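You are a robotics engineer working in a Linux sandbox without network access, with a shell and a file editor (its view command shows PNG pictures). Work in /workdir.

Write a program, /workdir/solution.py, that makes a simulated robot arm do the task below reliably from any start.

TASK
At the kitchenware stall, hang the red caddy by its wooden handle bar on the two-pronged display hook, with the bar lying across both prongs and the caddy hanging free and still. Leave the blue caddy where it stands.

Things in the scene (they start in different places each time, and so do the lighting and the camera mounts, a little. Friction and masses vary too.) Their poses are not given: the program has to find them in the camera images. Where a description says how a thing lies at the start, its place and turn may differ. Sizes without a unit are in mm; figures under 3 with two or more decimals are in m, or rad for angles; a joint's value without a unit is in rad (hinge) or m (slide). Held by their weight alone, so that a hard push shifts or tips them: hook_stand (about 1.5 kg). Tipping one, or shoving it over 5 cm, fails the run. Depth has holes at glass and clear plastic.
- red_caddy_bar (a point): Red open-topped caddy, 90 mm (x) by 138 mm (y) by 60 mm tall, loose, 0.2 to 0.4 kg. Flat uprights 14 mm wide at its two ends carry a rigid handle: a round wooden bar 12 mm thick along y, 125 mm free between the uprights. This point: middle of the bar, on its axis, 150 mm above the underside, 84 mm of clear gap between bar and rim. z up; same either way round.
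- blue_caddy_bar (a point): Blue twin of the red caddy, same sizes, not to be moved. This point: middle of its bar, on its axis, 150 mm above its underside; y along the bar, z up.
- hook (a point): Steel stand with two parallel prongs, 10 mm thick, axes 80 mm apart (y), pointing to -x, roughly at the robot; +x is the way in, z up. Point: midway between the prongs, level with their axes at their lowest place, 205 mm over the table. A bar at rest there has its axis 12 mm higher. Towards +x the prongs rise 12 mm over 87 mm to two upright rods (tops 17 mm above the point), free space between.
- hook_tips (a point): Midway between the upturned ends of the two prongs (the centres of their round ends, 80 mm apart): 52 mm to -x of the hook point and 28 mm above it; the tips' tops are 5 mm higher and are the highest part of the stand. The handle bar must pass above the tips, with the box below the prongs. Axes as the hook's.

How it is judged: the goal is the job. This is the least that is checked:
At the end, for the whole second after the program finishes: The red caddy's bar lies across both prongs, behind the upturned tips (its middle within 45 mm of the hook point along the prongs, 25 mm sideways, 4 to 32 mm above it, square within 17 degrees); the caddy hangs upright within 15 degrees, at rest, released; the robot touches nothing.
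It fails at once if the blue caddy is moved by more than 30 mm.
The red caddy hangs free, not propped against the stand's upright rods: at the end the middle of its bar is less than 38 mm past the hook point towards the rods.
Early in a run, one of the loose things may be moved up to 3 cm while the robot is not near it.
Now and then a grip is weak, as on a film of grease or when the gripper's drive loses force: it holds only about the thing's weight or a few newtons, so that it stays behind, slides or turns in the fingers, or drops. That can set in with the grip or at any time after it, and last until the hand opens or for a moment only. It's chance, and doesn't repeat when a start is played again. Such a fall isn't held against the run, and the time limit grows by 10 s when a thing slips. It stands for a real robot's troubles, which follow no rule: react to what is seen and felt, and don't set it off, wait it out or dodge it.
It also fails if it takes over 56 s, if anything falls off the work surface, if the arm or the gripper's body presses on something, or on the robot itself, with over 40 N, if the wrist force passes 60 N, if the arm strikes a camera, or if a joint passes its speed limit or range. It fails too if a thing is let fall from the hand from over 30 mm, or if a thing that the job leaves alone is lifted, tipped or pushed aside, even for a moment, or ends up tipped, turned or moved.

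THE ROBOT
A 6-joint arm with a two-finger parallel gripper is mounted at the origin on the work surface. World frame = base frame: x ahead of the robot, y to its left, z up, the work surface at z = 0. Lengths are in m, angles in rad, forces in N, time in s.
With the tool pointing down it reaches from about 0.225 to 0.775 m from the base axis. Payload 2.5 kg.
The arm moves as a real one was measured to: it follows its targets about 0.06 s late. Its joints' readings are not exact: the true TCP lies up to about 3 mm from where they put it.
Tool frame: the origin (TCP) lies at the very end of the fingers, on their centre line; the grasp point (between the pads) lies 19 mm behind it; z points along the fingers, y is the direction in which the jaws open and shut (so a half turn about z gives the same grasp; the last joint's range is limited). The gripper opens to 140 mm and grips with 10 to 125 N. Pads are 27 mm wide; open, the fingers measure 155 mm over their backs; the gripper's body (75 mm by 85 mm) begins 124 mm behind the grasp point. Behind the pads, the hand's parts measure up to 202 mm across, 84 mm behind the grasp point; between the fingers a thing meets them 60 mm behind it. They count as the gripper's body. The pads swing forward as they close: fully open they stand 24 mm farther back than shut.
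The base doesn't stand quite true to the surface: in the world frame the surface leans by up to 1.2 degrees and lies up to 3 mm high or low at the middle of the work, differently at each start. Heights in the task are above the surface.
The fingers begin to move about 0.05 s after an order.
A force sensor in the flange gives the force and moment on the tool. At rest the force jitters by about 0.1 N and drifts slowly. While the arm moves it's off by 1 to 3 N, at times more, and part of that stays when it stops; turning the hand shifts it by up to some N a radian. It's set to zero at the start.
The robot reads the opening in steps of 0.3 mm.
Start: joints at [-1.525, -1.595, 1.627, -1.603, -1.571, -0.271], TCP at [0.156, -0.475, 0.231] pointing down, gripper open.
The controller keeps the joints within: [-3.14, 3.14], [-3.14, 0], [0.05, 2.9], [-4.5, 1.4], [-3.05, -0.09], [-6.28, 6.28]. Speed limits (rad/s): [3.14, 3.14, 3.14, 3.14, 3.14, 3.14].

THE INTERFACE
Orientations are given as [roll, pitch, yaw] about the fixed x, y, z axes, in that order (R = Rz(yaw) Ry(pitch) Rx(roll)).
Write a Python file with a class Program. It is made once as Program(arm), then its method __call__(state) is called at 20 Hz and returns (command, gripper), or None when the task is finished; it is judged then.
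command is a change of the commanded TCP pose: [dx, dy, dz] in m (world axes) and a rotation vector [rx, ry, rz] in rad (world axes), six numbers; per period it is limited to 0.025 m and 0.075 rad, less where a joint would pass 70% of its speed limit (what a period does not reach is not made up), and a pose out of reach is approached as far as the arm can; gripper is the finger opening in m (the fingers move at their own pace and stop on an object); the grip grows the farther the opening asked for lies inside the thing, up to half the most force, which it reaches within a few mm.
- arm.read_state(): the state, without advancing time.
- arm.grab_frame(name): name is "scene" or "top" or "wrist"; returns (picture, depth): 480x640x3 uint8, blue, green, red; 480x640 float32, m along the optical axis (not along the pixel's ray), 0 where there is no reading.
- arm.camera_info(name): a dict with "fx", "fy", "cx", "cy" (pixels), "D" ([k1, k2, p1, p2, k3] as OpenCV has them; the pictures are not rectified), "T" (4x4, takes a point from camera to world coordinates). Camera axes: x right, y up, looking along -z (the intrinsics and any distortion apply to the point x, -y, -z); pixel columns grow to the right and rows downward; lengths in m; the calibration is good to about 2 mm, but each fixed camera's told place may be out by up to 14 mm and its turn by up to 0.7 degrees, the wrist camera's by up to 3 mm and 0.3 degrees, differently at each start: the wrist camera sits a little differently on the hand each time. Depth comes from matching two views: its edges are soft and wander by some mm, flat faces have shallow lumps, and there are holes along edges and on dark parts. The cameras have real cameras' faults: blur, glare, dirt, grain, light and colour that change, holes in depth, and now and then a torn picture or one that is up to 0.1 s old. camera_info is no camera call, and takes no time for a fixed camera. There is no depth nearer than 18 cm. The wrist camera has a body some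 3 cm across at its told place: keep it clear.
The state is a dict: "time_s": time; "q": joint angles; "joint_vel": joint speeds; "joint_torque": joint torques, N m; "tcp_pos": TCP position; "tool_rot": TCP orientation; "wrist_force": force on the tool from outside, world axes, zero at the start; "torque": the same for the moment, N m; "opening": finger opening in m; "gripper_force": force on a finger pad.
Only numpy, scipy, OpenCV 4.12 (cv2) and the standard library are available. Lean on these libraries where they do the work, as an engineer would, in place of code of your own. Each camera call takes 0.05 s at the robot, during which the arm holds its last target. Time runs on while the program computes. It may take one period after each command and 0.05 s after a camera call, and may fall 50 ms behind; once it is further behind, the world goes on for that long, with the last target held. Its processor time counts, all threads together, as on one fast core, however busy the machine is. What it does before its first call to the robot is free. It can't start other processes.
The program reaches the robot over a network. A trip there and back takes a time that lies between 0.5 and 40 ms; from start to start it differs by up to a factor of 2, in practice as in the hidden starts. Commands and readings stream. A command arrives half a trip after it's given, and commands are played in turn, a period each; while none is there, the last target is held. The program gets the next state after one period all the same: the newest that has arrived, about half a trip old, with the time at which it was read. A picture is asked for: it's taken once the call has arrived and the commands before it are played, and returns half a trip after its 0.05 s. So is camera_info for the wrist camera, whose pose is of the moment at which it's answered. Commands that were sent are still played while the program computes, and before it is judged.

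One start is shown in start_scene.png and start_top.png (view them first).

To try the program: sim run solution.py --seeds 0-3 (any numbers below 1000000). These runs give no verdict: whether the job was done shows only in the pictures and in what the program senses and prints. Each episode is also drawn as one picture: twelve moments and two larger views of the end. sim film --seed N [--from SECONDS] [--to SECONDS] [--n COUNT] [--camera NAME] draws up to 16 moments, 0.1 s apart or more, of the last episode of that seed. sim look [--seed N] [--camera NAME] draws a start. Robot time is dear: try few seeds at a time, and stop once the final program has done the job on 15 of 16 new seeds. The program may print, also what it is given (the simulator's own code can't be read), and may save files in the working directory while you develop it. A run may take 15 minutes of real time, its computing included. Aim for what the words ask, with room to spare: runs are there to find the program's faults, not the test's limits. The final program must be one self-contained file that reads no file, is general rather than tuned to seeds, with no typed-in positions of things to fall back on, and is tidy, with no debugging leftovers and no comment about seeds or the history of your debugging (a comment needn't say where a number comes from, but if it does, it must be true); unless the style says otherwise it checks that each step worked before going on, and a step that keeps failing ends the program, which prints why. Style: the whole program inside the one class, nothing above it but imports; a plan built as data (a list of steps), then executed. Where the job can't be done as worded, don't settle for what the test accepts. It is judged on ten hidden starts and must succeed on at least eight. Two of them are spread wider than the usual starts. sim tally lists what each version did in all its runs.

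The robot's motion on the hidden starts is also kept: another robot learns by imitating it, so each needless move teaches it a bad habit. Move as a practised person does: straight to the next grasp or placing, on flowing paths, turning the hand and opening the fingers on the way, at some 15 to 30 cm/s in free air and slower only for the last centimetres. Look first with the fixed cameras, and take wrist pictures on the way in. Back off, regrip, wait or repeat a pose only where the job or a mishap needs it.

```bash
cd /workdir; ls -la; sim --help; nproc; python3 -c "import sys;print(sys.version)"
```

View /workdir/start_scene.png

View /workdir/start_top.png

```text
total 1108
drwxr-xr-x  3 agent agent   4096 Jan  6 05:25 .
drwxr-xr-x 23 root  root    4096 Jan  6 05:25 ..
drwxr-xr-x  2 agent agent   4096 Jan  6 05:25 pics
-rw-r--r--  1 agent agent 795259 Jan  1  1970 start_scene.png
-rw-r--r--  1 agent agent 321919 Jan  1  1970 start_top.png
usage: sim [-h] {run,look,film,tally} ...

positional arguments:
  {run,look,film,tally}

options:
  -h, --help            show this help message and exit
4
3.13.15 (main, Aug  5 2026, 12:25:43) [GCC 15.3.0]
```

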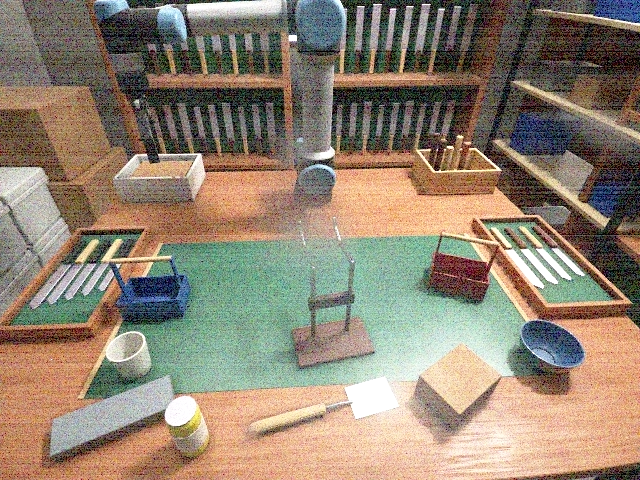

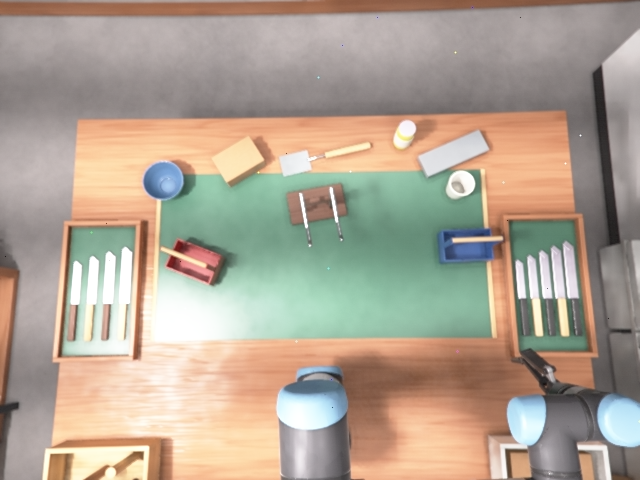

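```bash
cd /workdir; for c in run look film tally; do sim $c --help; done; ls pics; for s in 1 2 3 4 5 6; do sim look --seed $s --camera top; done; ls pics
```

```text
usage: sim run [-h] [--seeds SEEDS] [--film] program

positional arguments:
  program

options:
  -h, --help     show this help message and exit
  --seeds SEEDS
  --film
usage: sim look [-h] [--seed SEED] [--camera CAMERA]

options:
  -h, --help       show this help message and exit
  --seed SEED
  --camera CAMERA
usage: sim film [-h] [--seed SEED] [--from START] [--to STOP] [--n N]
                [--camera CAMERA]

options:
  -h, --help       show this help message and exit
  --seed SEED
  --from START
  --to STOP
  --n N
  --camera CAMERA
usage: sim tally [-h] [program]

positional arguments:
  program

options:
  -h, --help  show this help message and exit
picture: /workdir/pics/look_1.png
picture: /workdir/pics/look_2.png
picture: /workdir/pics/look_3.png
picture: /workdir/pics/look_4.png
picture: /workdir/pics/look_5.png
picture: /workdir/pics/look_6.png
look_1.png
look_2.png
look_3.png
look_4.png
look_5.png
look_6.png
```

```bash
cd /workdir; python3 -c "
import cv2,numpy as np
im=[cv2.imread(f'pics/look_{i}.png') for i in range(1,7)]
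print(im[0].shape)
cv2.imwrite('m.png',np.vstack([np.hstack(im[:3]),np.hstack(im[3:])]))"; python3 -c "import matplotlib; print(matplotlib.__version__)"
```

View /workdir/m.png

```text
(480, 640, 3)
Traceback (most recent call last):
  File "<string>", line 1, in <module>
    import matplotlib; print(matplotlib.__version__)
    ^^^^^^^^^^^^^^^^^
ModuleNotFoundError: No module named 'matplotlib'
```

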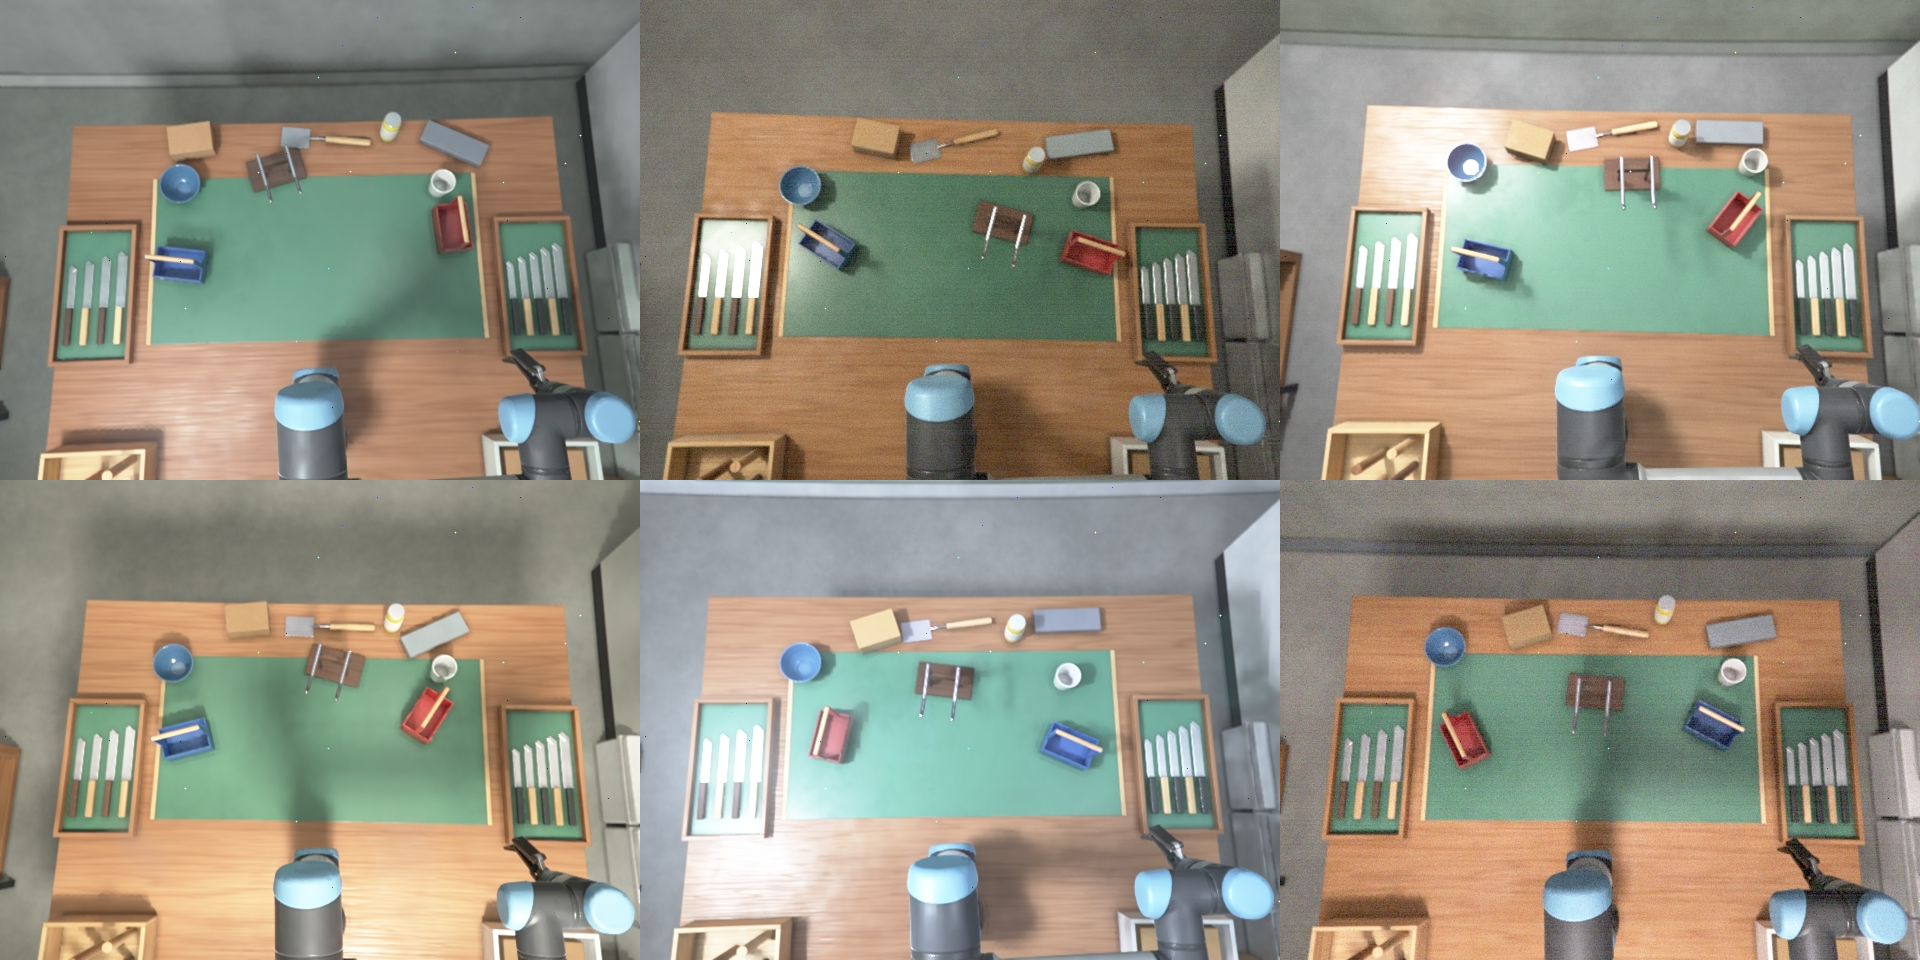

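```bash
cd /workdir; mkdir -p data; cat > cap.py <<'E'
import numpy as np, pickle, glob, time, os
class Program:
    def __init__(s, arm):
        s.arm=arm
    def __call__(s, st):
        d={'state':st}
        for n in ('top','scene','wrist'):
            d[n]=(s.arm.grab_frame(n), s.arm.camera_info(n))
        d['top2']=(s.arm.grab_frame('top'), s.arm.camera_info('top'))
        print(st, {n:d[n][1] for n in ('top','scene','wrist')}, s.arm.read_state()['time_s'])
        pickle.dump(d,open('/workdir/data/cap_%d.pkl'%time.time_ns(),'wb'))
        return None
E
time sim run cap.py --seeds 0; sim run cap.py --seeds 1-7 | grep -v array | cut -c1-200 | grep -i seed; ls data pics
```

```text
seed 0: ran (1.68 s)
  peaks (forces smoothed over 0.04 s; joint_speed as a share of its limit): {'wrist_N': 0.02, 'joint_speed': 0.0}
  printed:
    {'time_s': 0.0, 'q': array([-1.525308, -1.5945  ,  1.627212, -1.6035  , -1.5708  , -0.271308]), 'joint_vel': array([ 0.00199746, -0.00068468, -0.00325449, -0.00153066, -0.0024718 ,
           -0.00039774]), 'joint_torque': array([-1.24958742e-01, -2.18593876e+01, -2.37143818e+01, -2.71778411e+00,
           -5.77783697e-03,  2.51928873e-02]), 'tcp_pos': array([ 0.15576495, -0.47512273,  0.23119296]), 'tool_rot': array([ 3.14159135e+00,  9.00659955e-06, -1.25400000e+00]), 'wrist_force': array([0., 0., 0.]), 'torque': array([-6.85702980e-05, -9.64806000e-04,  5.83621183e-04]), 'gripper_force': 0.0, 'opening': 0.139908} {'top': {'fx': 500.2, 'fy': 500.2, 'cx': 316.6, 'cy': 238.5, 'D': array([0.069, 0.   , 0.   , 0.   , 0.   ]), 'T': array([[-0.01298792,  0.98369667, -0.17936603,  0.30361417],
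           [-0.99986227, -0.01463012, -0.00783574, -0.02148521],
           [-0.01033214,  0.17923955,  0.9837512 ,  1.47422565],
           [ 0.        ,  0.        ,  0.        ,  1.        ]])}, 'scene': {'fx': 339.4, 'fy': 338.48, 'cx': 316.53, 'cy': 232.51, 'D': array([ 0.057, -0.05 ,  0.   ,  0.   ,  0.   ]), 'T': array([[ 0.11484303, -0.56828411,  0.81477865,  1.1465135 ],
           [ 0.9931545 ,  0.04806675, -0.10645996, -0.08051332],
           [ 0.02133574,  0.82142727,  0.56991405,  0.67388582],
           [ 0.        ,  0.        ,  0.        ,  1.        ]])}, 'wrist': {'fx': 430.88, 'fy': 430.48, 'cx': 320.5, 'cy': 241.64, 'D': array([-0.05332,  0.06138, -0.0001 ,  0.00027, -0.02009]), 'T': array([[-9.49991475e-01,  3.05193791e-01,  6.61282715e-02,
             1.96545124e-01],
           [-3.12274690e-01, -9.27869434e-01, -2.03820585e-01,
            -5.36676211e-01],
           [-8.46375325e-04, -2.14278004e-01,  9.76772348e-01,
             4.54863803e-01],
           [ 0.00000000e+00,  0.00000000e+00,  0.00000000e+00,
             1.00000000e+00]])}} 0.3667
1 run
seed 1: ran (1.62 s)
seed 2: ran (1.6 s)
seed 3: ran (1.69 s)
seed 4: ran (1.61 s)
seed 5: ran (1.63 s)
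seed 6: ran (1.67 s)
seed 7: ran (1.67 s)
data:
cap_1799213353719326616.pkl
cap_1799213357995454275.pkl
cap_1799213358040677657.pkl
cap_1799213358168429868.pkl
cap_1799213358410813362.pkl
cap_1799213361538703429.pkl
cap_1799213361565299618.pkl
cap_1799213362471508496.pkl

pics:
look_1.png
look_2.png
look_3.png
look_4.png
look_5.png
look_6.png

real	0m4.146s
user	0m0.024s
sys	0m0.004s
```

```bash
cd /workdir; cat > u.py <<'E'
import numpy as np, cv2, pickle, glob
def cloud(dep, info):
    K=np.array([[info['fx'],0,info['cx']],[0,info['fy'],info['cy']],[0,0,1]])
    u,v=np.meshgrid(np.arange(640.),np.arange(480.))
    n=cv2.undistortPoints(np.stack([u,v],-1).reshape(-1,1,2),K,info['D']).reshape(480,640,2)
    p=np.stack([n[...,0]*dep,-n[...,1]*dep,-dep],-1)
    return p@info['T'][:3,:3].T+info['T'][:3,3]
def hm(P,dep,lo=-0.02,hi=0.26):
    c=cv2.applyColorMap(np.clip((P[...,2]-lo)/(hi-lo)*255,0,255).astype(np.uint8),cv2.COLORMAP_TURBO)
    c[dep==0]=0
    return c
E
python3 -c "
from u import *
fs=sorted(glob.glob('data/cap*'))
rows=[]
for f in fs[:4]:
    d=pickle.load(open(f,'rb'))
    r=[]
    for n,sl in (('top',np.s_[100:340,110:530]),('scene',np.s_[170:410,110:530])):
        (im,dep),info=d[n]
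        r+= [im[sl],hm(cloud(dep,info),dep)[sl]]
    rows.append(np.hstack(r))
cv2.imwrite('m.png',cv2.resize(np.vstack(rows),None,fx=1.2,fy=1.2,interpolation=0))
(im,dep),info=d['wrist']
cv2.imwrite('m2.png',np.hstack([im,hm(cloud(dep,info),dep)]))
"
```

View /workdir/m.png

View /workdir/m2.png

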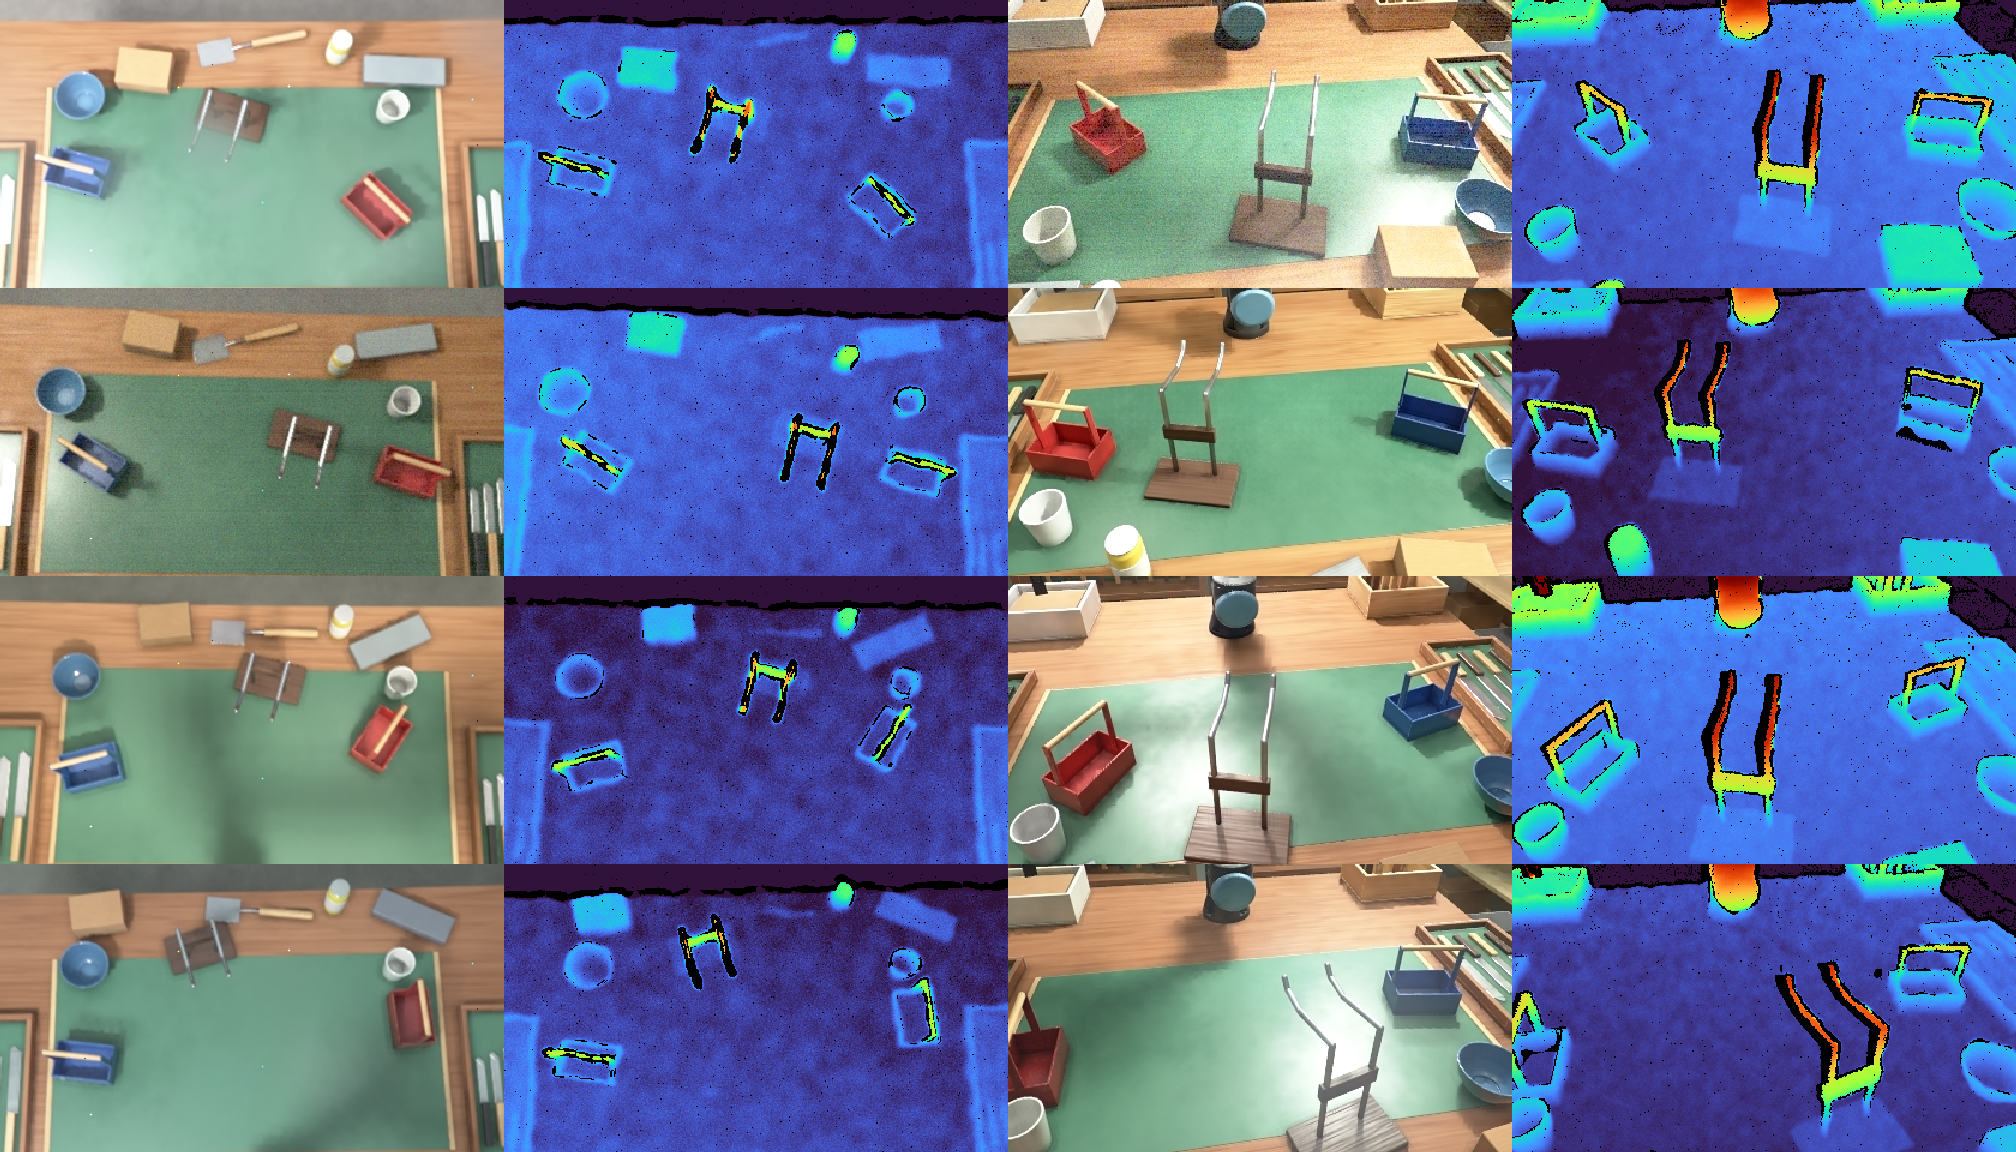

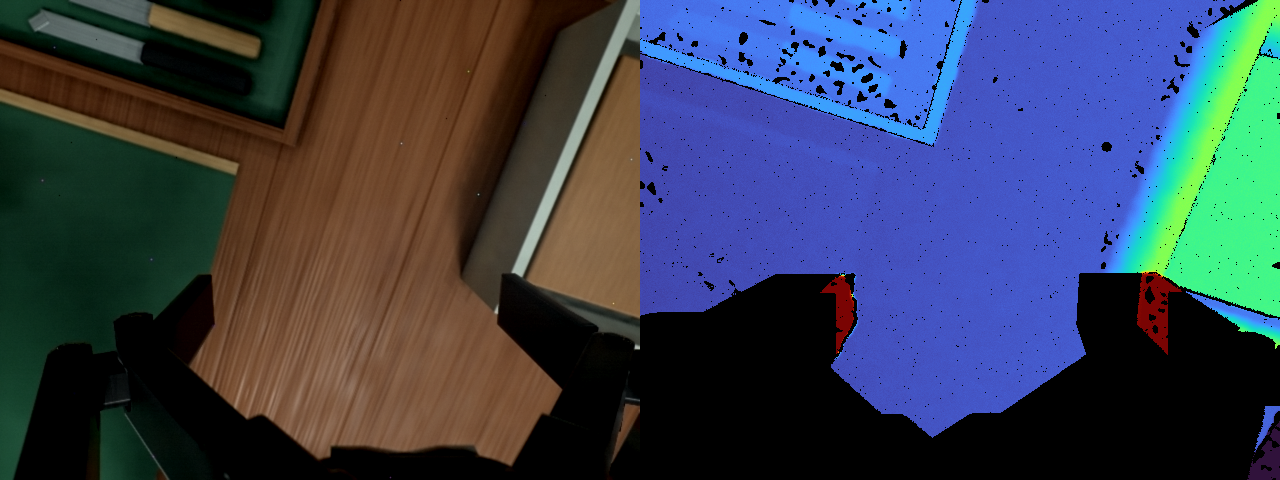

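```bash
cd /workdir; cat > a.py <<'E'
from u import *
from scipy.spatial.transform import Rotation as Rot
np.set_printoptions(precision=4,suppress=True,linewidth=150)
def plane(P):
    P=P[np.abs(P[:,2])<0.05][::7]
    c=np.array([0,0,np.median(P[:,2])]);A=np.c_[P[:,:2]-[.45,0],np.ones(len(P))]
    for t in (.03,.015,.008,.005,.004):
        k=np.abs(A@c-P[:,2])<t
        c=np.linalg.lstsq(A[k],P[k,2],rcond=None)[0]
    return c,np.std(A[k]@c-P[k,2])
rows=[];side=[]
for f in sorted(glob.glob('data/cap*')):
    d=pickle.load(open(f,'rb'))
    r=[]
    for n in ('top','scene','wrist'):
        (im,dep),info=d[n]
        P=cloud(dep,info)
        ok=(dep>0)&(P[...,0]>0.1)&(P[...,0]<.85)&(abs(P[...,1])<.65)
        c,s=plane(P[ok]); print(n,np.degrees(c[:2]),c[2],s,end=' | ')
        h=P[...,2]-(P[...,:2]-[.45,0])@c[:2]-c[2]
        if n=='wrist':
            R=Rot.from_euler('xyz',d['state']['tool_rot']).as_matrix()
            print(R.T@(info['T'][:3,3]-d['state']['tcp_pos']));continue
        b,g,rr=cv2.blur(im,(3,3)).astype(float).transpose(2,0,1)+8
        red=(rr>1.35*g)&((g-b)<0.25*(rr-g))
        o=im//3;o[red]=(0,255,0);o[red&ok&(h>.02)]=(0,0,255);o[ok&(h>.18)&(h<.26)]=255
        r.append(o[100:400,60:580])
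        if n=='scene':
            k=ok&(P[...,0]>.3)&(h>.18)&(h<.26)
            Q=np.c_[P[k][:,:2],h[k]];m=Q.mean(0)
            t=Q[Q[:,2]>.195];w,v=np.linalg.eigh(np.cov(t[:,:2].T))
            best=max(np.arange(-.6,.6,.01),key=lambda a:(np.histogram((t[:,:2]-m[:2])@[-np.sin(a),np.cos(a)],np.arange(-.1,.1,.004))[0]**2).sum())
            k=ok&(h>.005)&(np.linalg.norm(P[...,:2]-m[:2],axis=-1)<.14)
            Q=np.c_[(P[k][:,:2]-m[:2])@np.array([[np.cos(best),-np.sin(best)],[np.sin(best),np.cos(best)]]),h[k]]
            I=np.zeros((520,480,3),np.uint8)
            for z in range(0,260,20): I[519-z*2]=50
            I[:,::40]=50
            for q in Q: cv2.circle(I,(int(240+q[0]*2000),int(519-q[2]*2000)),1,(255,255,0) if q[1]>0 else (0,128,255),-1)
            side.append(I);print('hook',m,best,end=' ')
    rows.append(np.hstack(r))
cv2.imwrite('m.png',np.hstack([np.vstack(rows[:4]),np.vstack(rows[4:])]))
cv2.imwrite('m2.png',np.vstack([np.hstack(side[:4]),np.hstack(side[4:])]))
E
python3 a.py
```

View /workdir/m.png

View /workdir/m2.png

```text
top [-0.0661  0.7382] 0.004937696358875269 0.0021745676818811636 | scene [-0.5025  1.1271] 0.013435342621211967 0.0017502382044372832 | hook [0.6207 0.0485 0.2098] -0.2799999999999997 wrist [0.2892 0.5922] 0.004592068484561397 0.0011254124593016181 | [ 0.0712 -0.0196 -0.2237]
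top [0.5377 0.9149] 0.007243740181897899 0.002193970161663625 | scene [0.1672 1.4432] -0.008344041337300595 0.0017482469566592013 | hook [ 0.5386 -0.1343  0.2088] -0.22999999999999965 wrist [0.1415 0.5089] -0.0033478160282002416 0.0010533134136055456 | [ 0.0712 -0.0196 -0.2237]
top [-0.8487 -0.0903] -0.004432142557688782 0.002175678833789458 | scene [-1.1063 -0.1816] 0.017604857572163603 0.0017656865236539766 | hook [ 0.6755 -0.0183  0.2094] -0.22999999999999965 wrist [-0.5946 -0.3617] 0.0008471723418061923 0.001019101663319601 | [ 0.0712 -0.0196 -0.2237]
top [-1.1721  0.4748] -0.001577823882558178 0.002165595238845234 | scene [-0.8605  0.3017] -0.003921681233558949 0.0017376512846596732 | hook [0.7286 0.0973 0.2082] 0.2600000000000008 wrist [-0.86   -0.2348] 6.95539194890422e-05 0.0010126331166078134 | [ 0.0712 -0.0196 -0.2237]
top [ 1.1252 -0.0985] 0.010342902622257105 0.0021799139192125163 | scene [1.2893 0.1155] -0.009448272625933687 0.0017652784339124952 | hook [ 0.6669 -0.0846  0.2094] 0.030000000000000582 wrist [1.2866 0.2052] -0.0025828301356103753 0.001042616727099791 | [ 0.0712 -0.0196 -0.2237]
top [0.0118 0.9921] -0.0034828076047232676 0.0021670252316476654 | scene [-0.3422  0.7144] 0.004404634133228651 0.0017647910839310545 | hook [0.6015 0.0287 0.2093] -0.11999999999999955 wrist [0.088  0.7967] -0.0012259135670398048 0.0011478257531962446 | [ 0.0712 -0.0196 -0.2237]
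top [-0.6147 -0.2703] 0.008338246746180228 0.0021497844202083933 | scene [-0.5611  0.2763] 0.008621535855623108 0.0017467747879284224 | hook [0.5844 0.0037 0.2093] -0.07999999999999952 wrist [-0.6972  0.0575] 0.00520834519919244 0.0010086889884427012 | [ 0.0712 -0.0196 -0.2237]
top [1.0955 0.8959] -0.0037378933703611098 0.002165436926059688 | scene [0.1178 1.1409] 0.007021301741907294 0.0016986048839945657 | hook [0.701  0.0042 0.2098] -0.1699999999999996 wrist [0.4654 0.8392] 0.0027542214438041517 0.0010207839186333076 | [ 0.0712 -0.0196 -0.2237]
```

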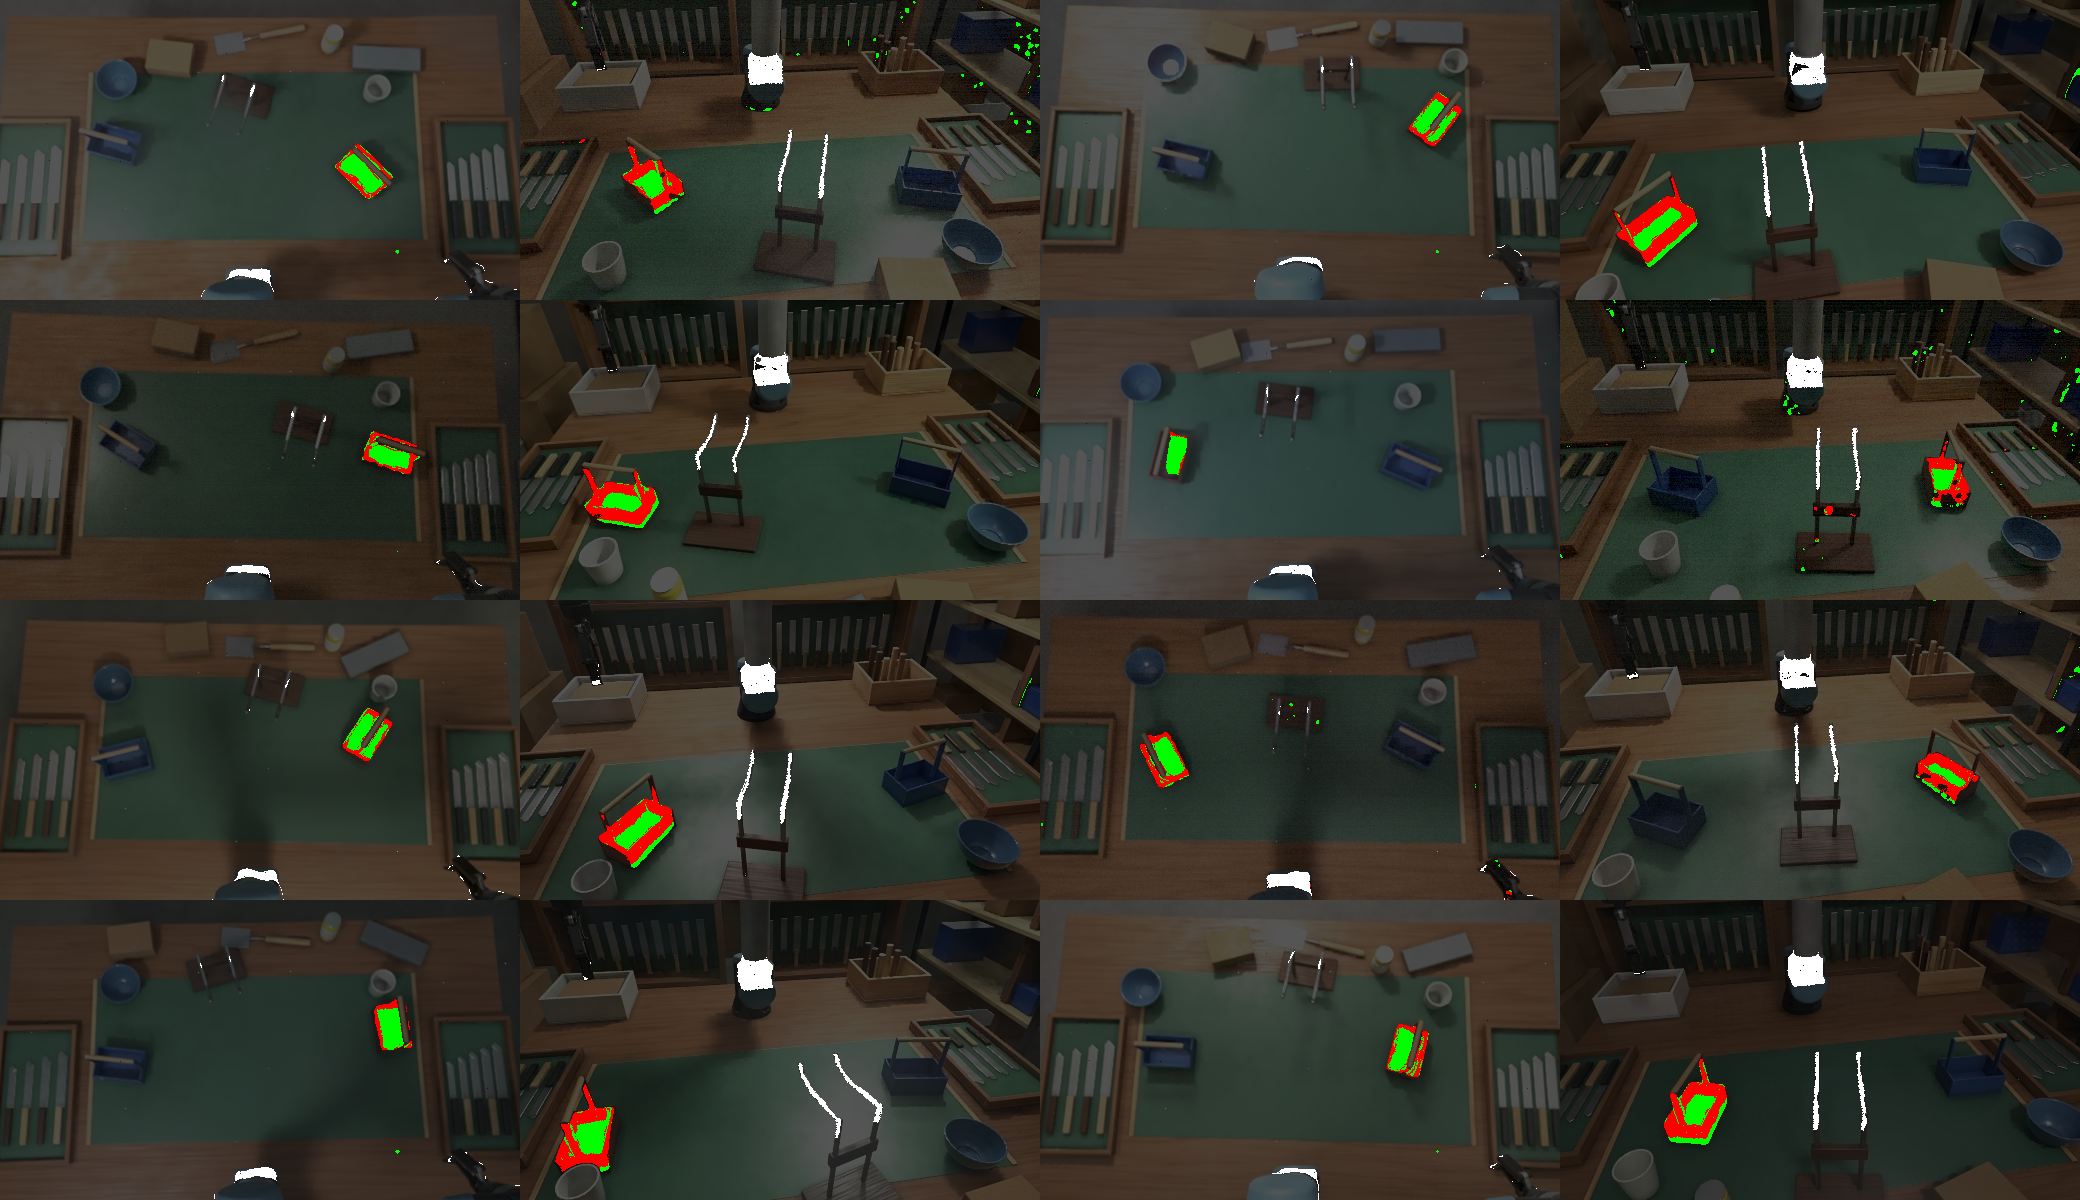

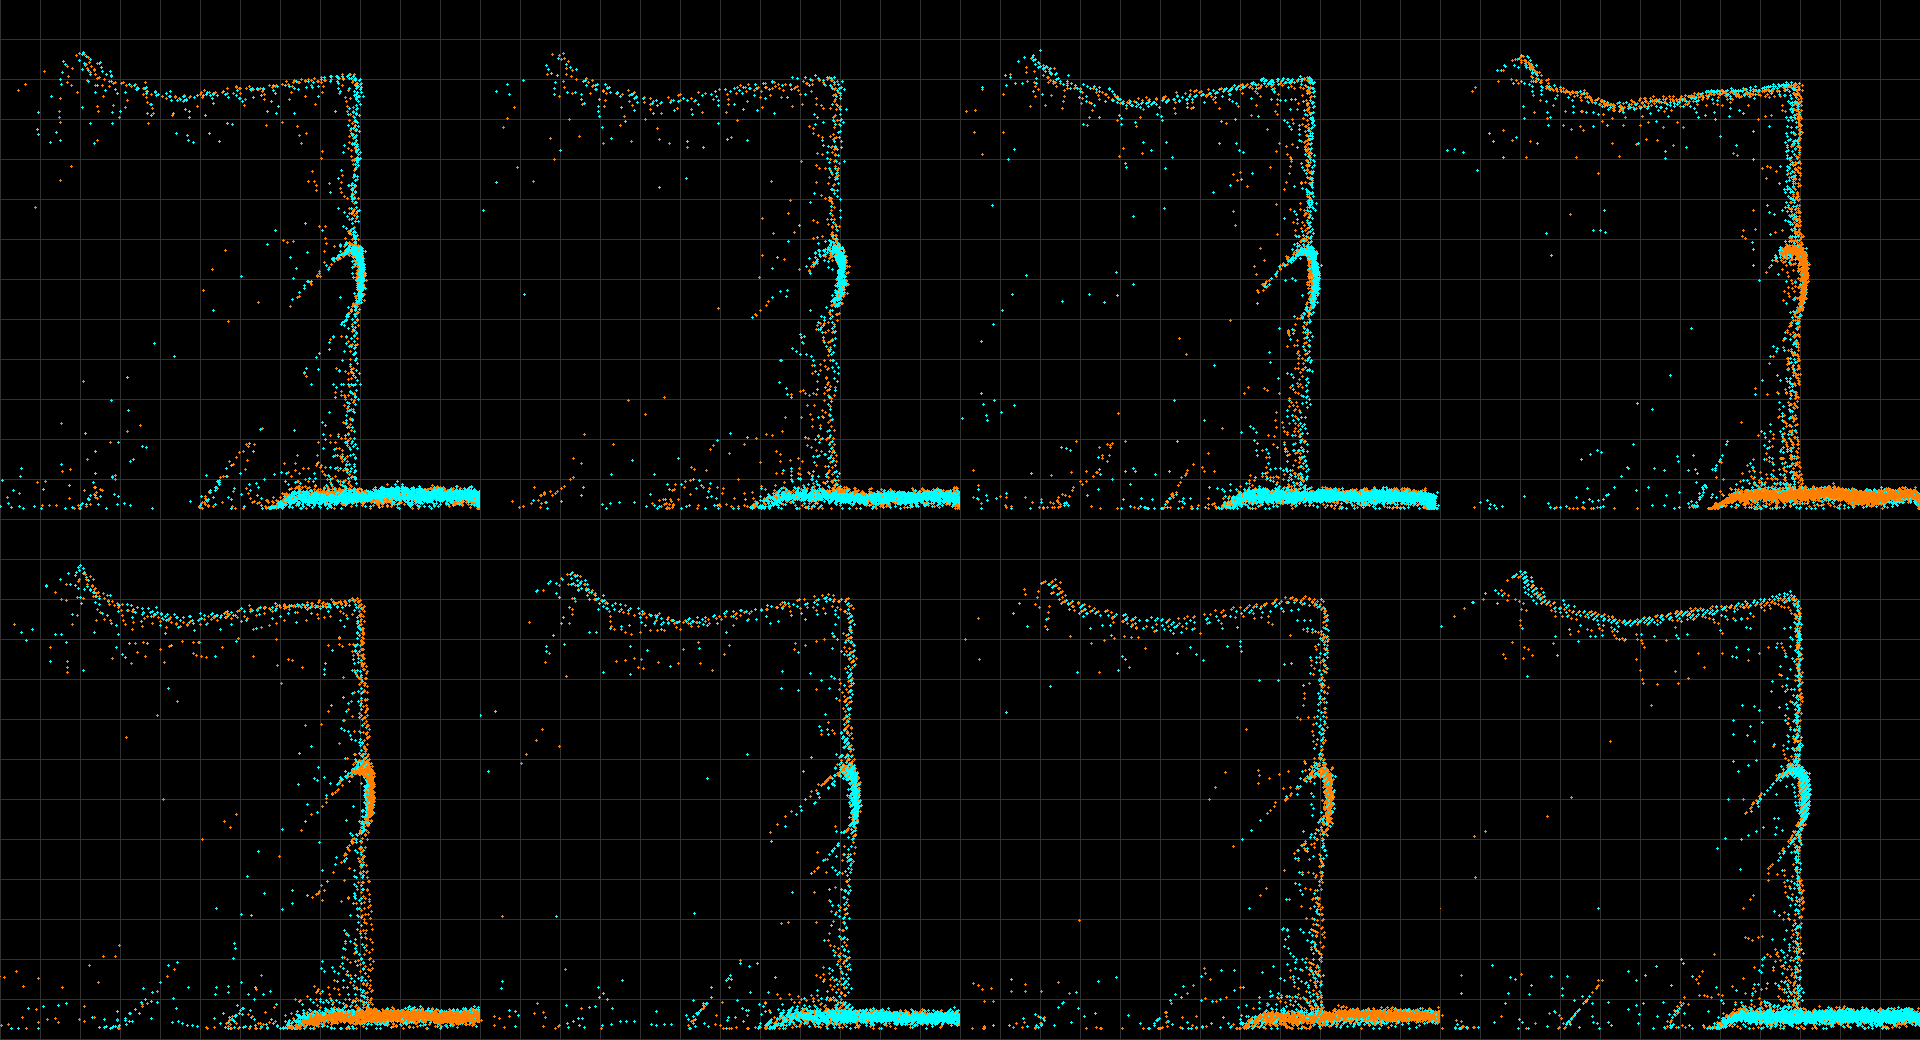

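```bash
cd /workdir; cat > k.py <<'E'
import numpy as np
d=[.1625,0,0,.1333,.0997,.0996];a=[0,-.425,-.3922,0,0,0];al=[np.pi/2,0,0,np.pi/2,-np.pi/2,0]
def fk(q):
    T=np.diag([-1.,-1,1,1])
    for i in range(6):
        c,s,ca,sa=np.cos(q[i]),np.sin(q[i]),np.cos(al[i]),np.sin(al[i])
        T=T@np.array([[c,-s*ca,s*sa,a[i]*c],[s,c*ca,-c*sa,a[i]*s],[0,sa,ca,d[i]],[0,0,0,1]])
    return T
T=fk([-1.525308,-1.5945,1.627212,-1.6035,-1.5708,-0.271308]);print(T.round(4))
L=T[2,3]-.2312
for z in (.2,.25,.28,.3,.35):
    print(L,z,np.hypot(np.sqrt(.8169**2-(z+L+.0996-.1625)**2)+.0997,.1333))
E
python3 k.py
```

```text
[[-0.9502 -0.3115 -0.      0.1551]
 [-0.3115  0.9502  0.     -0.4751]
 [ 0.      0.     -1.      0.475 ]
 [ 0.      0.      0.      1.    ]]
0.24375242087814922 0.2 0.8331205712841897
0.24375242087814922 0.25 0.8048555135057064
0.24375242087814922 0.28 0.7855848255081812
0.24375242087814922 0.3 0.7716838978896575
0.24375242087814922 0.35 0.7328290939841454
```

```bash
cd /workdir; cat > solution.py <<'E'
import cv2
import numpy as np
from scipy.interpolate import BSpline
from scipy.optimize import least_squares
from scipy.spatial.transform import Rotation


class Program:
    """Hangs the red caddy by its bar on the two-pronged hook."""

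    PERIOD = 0.05
    FAST, NEAR, SLOW = 0.28, 0.10, 0.05
    ACCELERATION, TURN_RATE = 0.6, 1.0

    BAR_HEIGHT, BAR_RADIUS, BAR_HALF = 0.150, 0.006, 0.069
    HOOK_HEIGHT, PRONG_RADIUS, PRONG_OFFSET = 0.205, 0.005, 0.040
    PRONG_LINE = np.array([[-0.052, 0.028], [-0.038, 0.010], [0, 0], [0.087, 0.012], [0.087, -0.19]])
    REST_HEIGHT, PASS_HEIGHT = 0.012, 0.058
    GRASP_DEPTH = 0.021
    APPROACH_OPENING, RELEASE_OPENING = 0.075, 0.045

    class Setback(Exception):
        def __init__(self, reason, resume):
            super().__init__(reason)
            self.resume = resume

    def __init__(self, arm):
        self.arm = arm
        self.plan = [
            ("survey", self._survey),
            ("reach", self._reach),
            ("grip", self._grip),
            ("carry", self._carry),
            ("hang", self._hang),
            ("release", self._release),
        ]
        self.rays = {}
        self.script = self._execute()

    def __call__(self, state):
        self.state = state
        return next(self.script, None)

    def _execute(self):
        self.command = self._hand()
        self.velocity = np.zeros(3)
        self.opening = self.state["opening"]
        for name, step in self.plan:
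            try:
                yield from step()
            except self.Setback as e:
                print(name, e)
                return

    # ---- steps
    def _survey(self):
        self.mount = np.linalg.inv(self._hand()) @ self.arm.camera_info("wrist")["T"]
        points, _ = self._look("wrist")
        self.table = self._fit_table(points)
        views = {name: self._look_fixed(name) for name in ("top", "scene")}
        self.caddy = self._find_caddy(*views["top"])
        self.hook = self._find_hook(views["scene"][0])
        self.note("survey", caddy=self.caddy, hook=self.hook, other=self._find_caddy(*views["scene"]))
        yield self._send(self.command)

    def _reach(self):
        def turning(hand):
            return self._angle(self.command, hand) + 0.8 * min(
                self._angle(hand, h) for h in self._hand_poses(self.hook))
        hand = min(self._hand_poses(self.caddy), key=turning)
        self.opening = self.APPROACH_OPENING
        start = self.command[:3, 3]
        above = self._at(self.caddy, z=0.15)
        first = start + 0.25 * (above - start)
        first[2] = above[2]
        yield from self._glide([first, above, self._at(self.caddy, z=0.085)], hand, self.FAST, self.NEAR)
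        points, red = self._look("wrist")
        self.table = self._fit_table(points)
        self.caddy = self._find_caddy(points, red)
        self.note("caddy", caddy=self.caddy)
        hand = self._nearest_hand_pose(self.caddy)
        yield from self._glide([self._at(self.caddy, z=0.04), self._at(self.caddy, z=-self.GRASP_DEPTH)], hand, 0.13)

    def _grip(self):
        self.opening = 0.0
        for _ in range(40):
            yield self._send(self.command)
            if self.state["gripper_force"] > 30:
                break
        yield self._send(self.command)
        self.held = np.linalg.inv(self._hand()) @ self.caddy

    def _carry(self):
        hand = self._nearest_hand_pose(self.hook)
        z = self.PASS_HEIGHT - self.GRASP_DEPTH
        yield from self._glide([self._at(self.caddy, z=0.07), self._at(self.hook, x=-0.19, z=z),
                                self._at(self.hook, x=-0.12, z=z)], hand, self.FAST, 0.08)
        points, red = self._look("wrist")
        self.table = self._fit_table(points)
        self.hook = self._find_hook(points)
        self.note("hook", hook=self.hook)

    def _hang(self):
        hand = self._nearest_hand_pose(self.hook)
        z = self.PASS_HEIGHT - self.GRASP_DEPTH
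        yield from self._glide([self._at(self.hook, x=-0.09, z=z), self._at(self.hook, z=z),
                                self._at(self.hook, z=self.REST_HEIGHT - self.GRASP_DEPTH + 0.015)], hand, 0.14, 0.03)
        self._look("wrist")
        f0 = self.state["wrist_force"][2]
        for _ in range(70):
            goal = self.command.copy()
            goal[:3, 3] -= self.hook[:3, 2] * 0.008 * self.PERIOD
            yield self._send(goal)
            if self.state["wrist_force"][2] - f0 > 3:
                break
        for _ in range(6):
            yield self._send(self.command)

    def _release(self):
        self.opening = self.RELEASE_OPENING
        for _ in range(8):
            yield self._send(self.command)
        yield from self._glide([self._at(self.hook, z=0.06), self._at(self.hook, x=-0.04, z=0.075)], self.command, 0.15)
        for _ in range(12):
            yield self._send(self.command)
            self._look("wrist")

    def note(self, *a, **k):
        pass

    # ---- motion
    def _send(self, goal):
        shift = goal[:3, 3] - self.command[:3, 3]
        turn = Rotation.from_matrix(goal[:3, :3] @ self.command[:3, :3].T).as_rotvec()
        self.command, self.velocity = goal, shift / self.PERIOD
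        return np.r_[shift, turn], self.opening

    def _glide(self, points, facing, speed, end_speed=0.0):
        start = self.command
        start_speed = np.linalg.norm(self.velocity)
        lead = [start[:3, 3] + 0.12 * self.velocity] if start_speed > 0.02 else []
        control = np.array([start[:3, 3], *lead, *points])
        degree = min(2, len(control) - 1)
        knots = np.r_[[0] * degree, np.linspace(0, 1, len(control) - degree + 1), [1] * degree]
        curve = BSpline(knots, control, degree)(np.linspace(0, 1, 400))
        arc = np.r_[0, np.cumsum(np.linalg.norm(np.diff(curve, axis=0), axis=1))]
        s = np.linspace(0, arc[-1], 200)
        ds = s[1]
        path = np.column_stack([np.interp(s, arc, c) for c in curve.T])
        bend = np.linalg.norm(np.gradient(np.gradient(path, ds, axis=0), ds, axis=0), axis=1)
        turn = Rotation.from_matrix(facing[:3, :3] @ start[:3, :3].T).as_rotvec()
        ramp = np.interp(s / s[-1], [0, 0.2, 0.7, 0.92], [0, 1, 1, 0])
        share = np.cumsum(ramp) / ramp.sum()
        v = np.minimum(speed, np.sqrt(self.ACCELERATION / (bend + 1e-6)))
        v = np.minimum(v, self.TURN_RATE / (np.linalg.norm(turn) * np.gradient(share, ds) + 1e-6))
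        v[0], v[-1] = min(v[0], start_speed), min(v[-1], end_speed)
        gain = 2 * self.ACCELERATION * s
        v2 = np.minimum.accumulate(v ** 2 - gain) + gain
        v2 = np.minimum.accumulate((v2 + gain)[::-1])[::-1] - gain
        v = np.sqrt(np.maximum(v2, 0))
        t = np.r_[0, np.cumsum(2 * ds / (v[1:] + v[:-1]))]
        for now in np.linspace(0, t[-1], int(np.ceil(t[-1] / self.PERIOD)) + 1)[1:]:
            rotation = Rotation.from_rotvec(turn * np.interp(now, t, share)).as_matrix()
            yield self._send(self._pose(rotation @ start[:3, :3], [np.interp(now, t, c) for c in path.T]))

    # ---- perception
    def _look(self, name, camera=None):
        picture, depth = self.arm.grab_frame(name)
        if name == "wrist":
            self.state = self.arm.read_state()
            camera = self._hand() @ self.mount
        if name not in self.rays:
            info = self.arm.camera_info(name)
            matrix = np.array([[info["fx"], 0, info["cx"]], [0, info["fy"], info["cy"]], [0, 0, 1]])
            pixels = np.stack(np.meshgrid(np.arange(0., 640, 2), np.arange(0., 480, 2)), -1)
            x, y = cv2.undistortPoints(pixels.reshape(-1, 1, 2), matrix, np.asarray(info["D"]))[:, 0].T
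            self.rays[name] = np.column_stack([x, -y, -np.ones_like(x)])
        self.note("frame", name=name, picture=picture, depth=depth, camera=camera)
        b, g, r = cv2.blur(picture, (3, 3))[::2, ::2].reshape(-1, 3).T.astype(np.float32) + 8
        red = (r > 1.35 * g) & (g - b < 0.25 * (r - g))
        depth = depth[::2, ::2].ravel()
        valid = depth > 0
        return self._apply(camera, self.rays[name][valid] * depth[valid, None]), red[valid]

    def _look_fixed(self, name):
        camera = np.asarray(self.arm.camera_info(name)["T"])
        points, red = self._look(name, camera)
        seen = self._fit_table(points)
        turn = Rotation.from_rotvec(np.cross(seen[:3, 2], self.table[:3, 2])).as_matrix()
        fix = self._pose(turn, camera[:3, 3] - turn @ camera[:3, 3])
        fix[:3, 3] += self.table[:3, 2] * (self.table[:3, 2] @ (self.table - fix @ seen)[:3, 3])
        return self._apply(fix, points), red

    def _fit_table(self, points):
        p = points[::5]
        p = p[(np.abs(p[:, 2]) < 0.05) & (p[:, 0] > 0.05) & (p[:, 0] < 0.85) & (np.abs(p[:, 1]) < 0.65)]
        design = np.column_stack([p[:, :2], np.ones(len(p))])
        plane = np.array([0, 0, np.median(p[:, 2])])
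        for band in (0.03, 0.015, 0.008, 0.005, 0.004, 0.003):
            near = np.abs(design @ plane - p[:, 2]) < band
            plane = np.linalg.lstsq(design[near], p[near, 2], rcond=None)[0]
        return self._pose(Rotation.from_rotvec([plane[1], -plane[0], 0]).as_matrix(), [0, 0, plane[2]])

    def _caddy_distance(self, p):
        x, y, z = np.abs(p[:, 0]), np.abs(p[:, 1]), p[:, 2] + self.BAR_HEIGHT
        outline = np.maximum(x - 0.043, y - 0.067)
        walls = np.hypot(outline, np.maximum(np.abs(z - 0.03) - 0.028, 0)) - 0.002
        floor = np.hypot(np.maximum(outline, 0), z - 0.002) - 0.002
        upright = np.sqrt(np.maximum(x - 0.004, 0) ** 2 + (y - 0.0655) ** 2
                          + np.maximum(np.abs(z - 0.10) - 0.05, 0) ** 2) - 0.003
        bar = np.sqrt(x ** 2 + np.maximum(y - 0.065, 0) ** 2 + p[:, 2] ** 2) - self.BAR_RADIUS
        return np.minimum.reduce([walls, floor, upright, bar])

    def _hook_distance(self, p):
        a, along = self.PRONG_LINE[:-1], np.diff(self.PRONG_LINE, axis=0)
        offset = p[:, None, ::2] - a
        share = np.clip((offset * along).sum(2) / (along ** 2).sum(1), 0, 1)
        in_plane = ((offset - share[..., None] * along) ** 2).sum(2).min(1)
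        return np.sqrt(in_plane + (np.abs(p[:, 1]) - self.PRONG_OFFSET) ** 2) - self.PRONG_RADIUS

    def _fit(self, distance, points, guesses):
        def misfit(guess):
            return np.minimum(np.abs(distance(self._apply(np.linalg.inv(guess), points))), 0.015).mean()
        guess = min(guesses, key=misfit)
        local = self._apply(np.linalg.inv(guess), points)
        x = np.zeros(3)
        for scale in (0.008, 0.002):
            x = least_squares(lambda x: distance(self._apply(self._planar(x[0], x[1], 0, x[2]), local)), x,
                              loss="cauchy", f_scale=scale, x_scale=[1, 1, 15], max_nfev=12, ftol=1e-4).x
        return guess @ np.linalg.inv(self._planar(x[0], x[1], 0, x[2]))

    def _find_caddy(self, points, red):
        p = self._apply(np.linalg.inv(self.table), points)
        body = p[red & (p[:, 2] > -0.01) & (p[:, 2] < 0.17) & (p[:, 0] > 0.15) & (p[:, 0] < 0.85) & (np.abs(p[:, 1]) < 0.6)]
        centre = np.median(body[:, :2], axis=0)
        near = np.linalg.norm(p[:, :2] - centre, axis=1) < 0.10
        p = p[near & (p[:, 2] < 0.165) & ((p[:, 2] > 0.135) | red)]
        p = p[::len(p) // 600 + 1]
        guesses = [self._planar(*centre, self.BAR_HEIGHT, yaw) for yaw in np.arange(0, np.pi, np.pi / 18)]
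        return self.table @ self._fit(self._caddy_distance, p, guesses)

    def _find_hook(self, points):
        p = self._apply(np.linalg.inv(self.table), points)
        p = p[(p[:, 2] > 0.19) & (p[:, 2] < 0.24) & (p[:, 0] > 0.3) & (p[:, 0] < 0.95) & (np.abs(p[:, 1]) < 0.45)]
        p = p[np.linalg.norm(p - self._hand()[:3, 3], axis=1) > 0.0]
        p = p[np.linalg.norm(p[:, :2] - np.median(p[:, :2], axis=0), axis=1) < 0.14]
        p = p[::len(p) // 400 + 1]
        centre = p[:, :2].mean(0)
        guesses = [self._planar(*centre, self.HOOK_HEIGHT, yaw) @ self._planar(-0.025, y, 0, 0)
                   for yaw in np.arange(-0.9, 0.91, 0.15) for y in (-0.02, 0, 0.02)]
        return self.table @ self._fit(self._hook_distance, p, guesses)

    # ---- geometry
    def _hand(self):
        return self._pose(Rotation.from_euler("xyz", self.state["tool_rot"]).as_matrix(), self.state["tcp_pos"])

    def _hand_poses(self, thing):
        down = np.array([[0, 1, 0, 0], [1, 0, 0, 0], [0, 0, -1, 0], [0, 0, 0, 1.]])
        return [thing @ self._planar(0, 0, 0, yaw) @ down for yaw in (0, np.pi)]

    def _nearest_hand_pose(self, thing):
        return min(self._hand_poses(thing), key=lambda hand: self._angle(self.command, hand))

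    @staticmethod
    def _angle(a, b):
        return Rotation.from_matrix(a[:3, :3].T @ b[:3, :3]).magnitude()

    @staticmethod
    def _pose(rotation, position):
        pose = np.eye(4)
        pose[:3, :3], pose[:3, 3] = rotation, position
        return pose

    @staticmethod
    def _planar(x, y, z, yaw):
        c, s = np.cos(yaw), np.sin(yaw)
        return np.array([[c, -s, 0, x], [s, c, 0, y], [0, 0, 1, z], [0, 0, 0, 1]])

    @staticmethod
    def _apply(pose, points):
        return points @ pose[:3, :3].T + pose[:3, 3]

    @staticmethod
    def _at(pose, x=0.0, y=0.0, z=0.0):
        return pose[:3, :3] @ [x, y, z] + pose[:3, 3]
E
cat > devtail.py <<'E'

import pickle, time
np.set_printoptions(precision=4,suppress=True,linewidth=170)
_Base=Program
class Program(_Base):
    def __init__(s,arm):
        s.log=[];s.frames=[];s.notes=[]
        super().__init__(arm)
    def note(s,tag,**k):
        if tag=='frame':
            k['state']=s.state;s.frames.append(k);return
        s.notes.append((tag,s.state['time_s'],k))
        print(round(s.state['time_s'],2),tag,{a:(np.r_[v[:3,3],np.degrees(np.arctan2(v[1,0],v[0,0]))] if getattr(v,'shape',0)==(4,4) else v) for a,v in k.items()})
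    def __call__(s,st):
        r=super().__call__(st)
        s.log.append((st,s.command.copy(),s.opening))
        if r is None:
            fn='/workdir/data/run_%d.pkl'%time.time_ns();print(fn)
            pickle.dump(dict(log=s.log,frames=s.frames,notes=s.notes,rays=s.rays,mount=s.mount),open(fn,'wb'))
        return r
E
cat > t0.py <<'E'
from u import *
from solution import Program
np.set_printoptions(precision=4,suppress=True,linewidth=170)
import time
class A:
    def __init__(s,d): s.d=d
    def grab_frame(s,n): return s.d[n][0]
    def camera_info(s,n): return s.d[n][1]
    def read_state(s): return s.d['state']
for f in sorted(glob.glob('data/cap*')):
    d=pickle.load(open(f,'rb'));p=Program(A(d))
    p.note=lambda t,**k: t!='frame' and print({a:np.r_[v[:3,3],np.degrees(np.arctan2(v[1,0],v[0,0]))] for a,v in k.items()})
    t=time.process_time();p(d['state']);print(time.process_time()-t)
E
OMP_NUM_THREADS=1 python3 t0.py
```

```text
{'caddy': array([  0.4739,  -0.3214,   0.1512, 133.942 ]), 'hook': array([  0.5961,   0.0482,   0.2103, -14.0433]), 'other': array([  0.4594,  -0.3224,   0.1511, 135.544 ])}
0.07241115799999998
{'caddy': array([  0.5284,  -0.4169,   0.143 , 160.9082]), 'hook': array([  0.509 ,  -0.13  ,   0.2005, -16.4694]), 'other': array([  0.5157,  -0.4059,   0.1431, 162.858 ])}
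0.061440414
{'caddy': array([ 0.5782, -0.3158,  0.1515, 60.736 ]), 'hook': array([  0.6427,  -0.0156,   0.2039, -13.6395]), 'other': array([ 0.5881, -0.3115,  0.1513, 56.4448])}
0.06598093599999993
{'caddy': array([ 0.5888, -0.405 ,  0.1496, 97.3251]), 'hook': array([ 0.6992,  0.0853,  0.2008, 15.0584]), 'other': array([ 0.5993, -0.4093,  0.1494, 93.9558])}
0.06425299399999995
{'caddy': array([ 0.6026, -0.3829,  0.1494, 50.4886]), 'hook': array([ 0.6358, -0.0817,  0.2063,  2.8059]), 'other': array([ 0.6018, -0.3789,  0.1494, 53.5584])}
0.06392073399999998
{'caddy': array([ 0.5062,  0.3575,  0.1532, 41.5579]), 'hook': array([ 0.5782,  0.0278,  0.2038, -7.0349]), 'other': array([ 0.5092,  0.3478,  0.153 , 77.3671])}
0.08039291999999998
{'caddy': array([  0.4938,   0.3775,   0.1547, 119.1865]), 'hook': array([ 0.5553,  0.0061,  0.2087, -4.9461]), 'other': array([  0.5051,   0.3687,   0.1546, 119.3037])}
0.081695572
{'caddy': array([ 0.519 , -0.3066,  0.1488, 76.0418]), 'hook': array([  0.6721,   0.0109,   0.2096, -10.3792]), 'other': array([ 0.5274, -0.2973,  0.149 , 74.6288])}
0.07781174000000002
```

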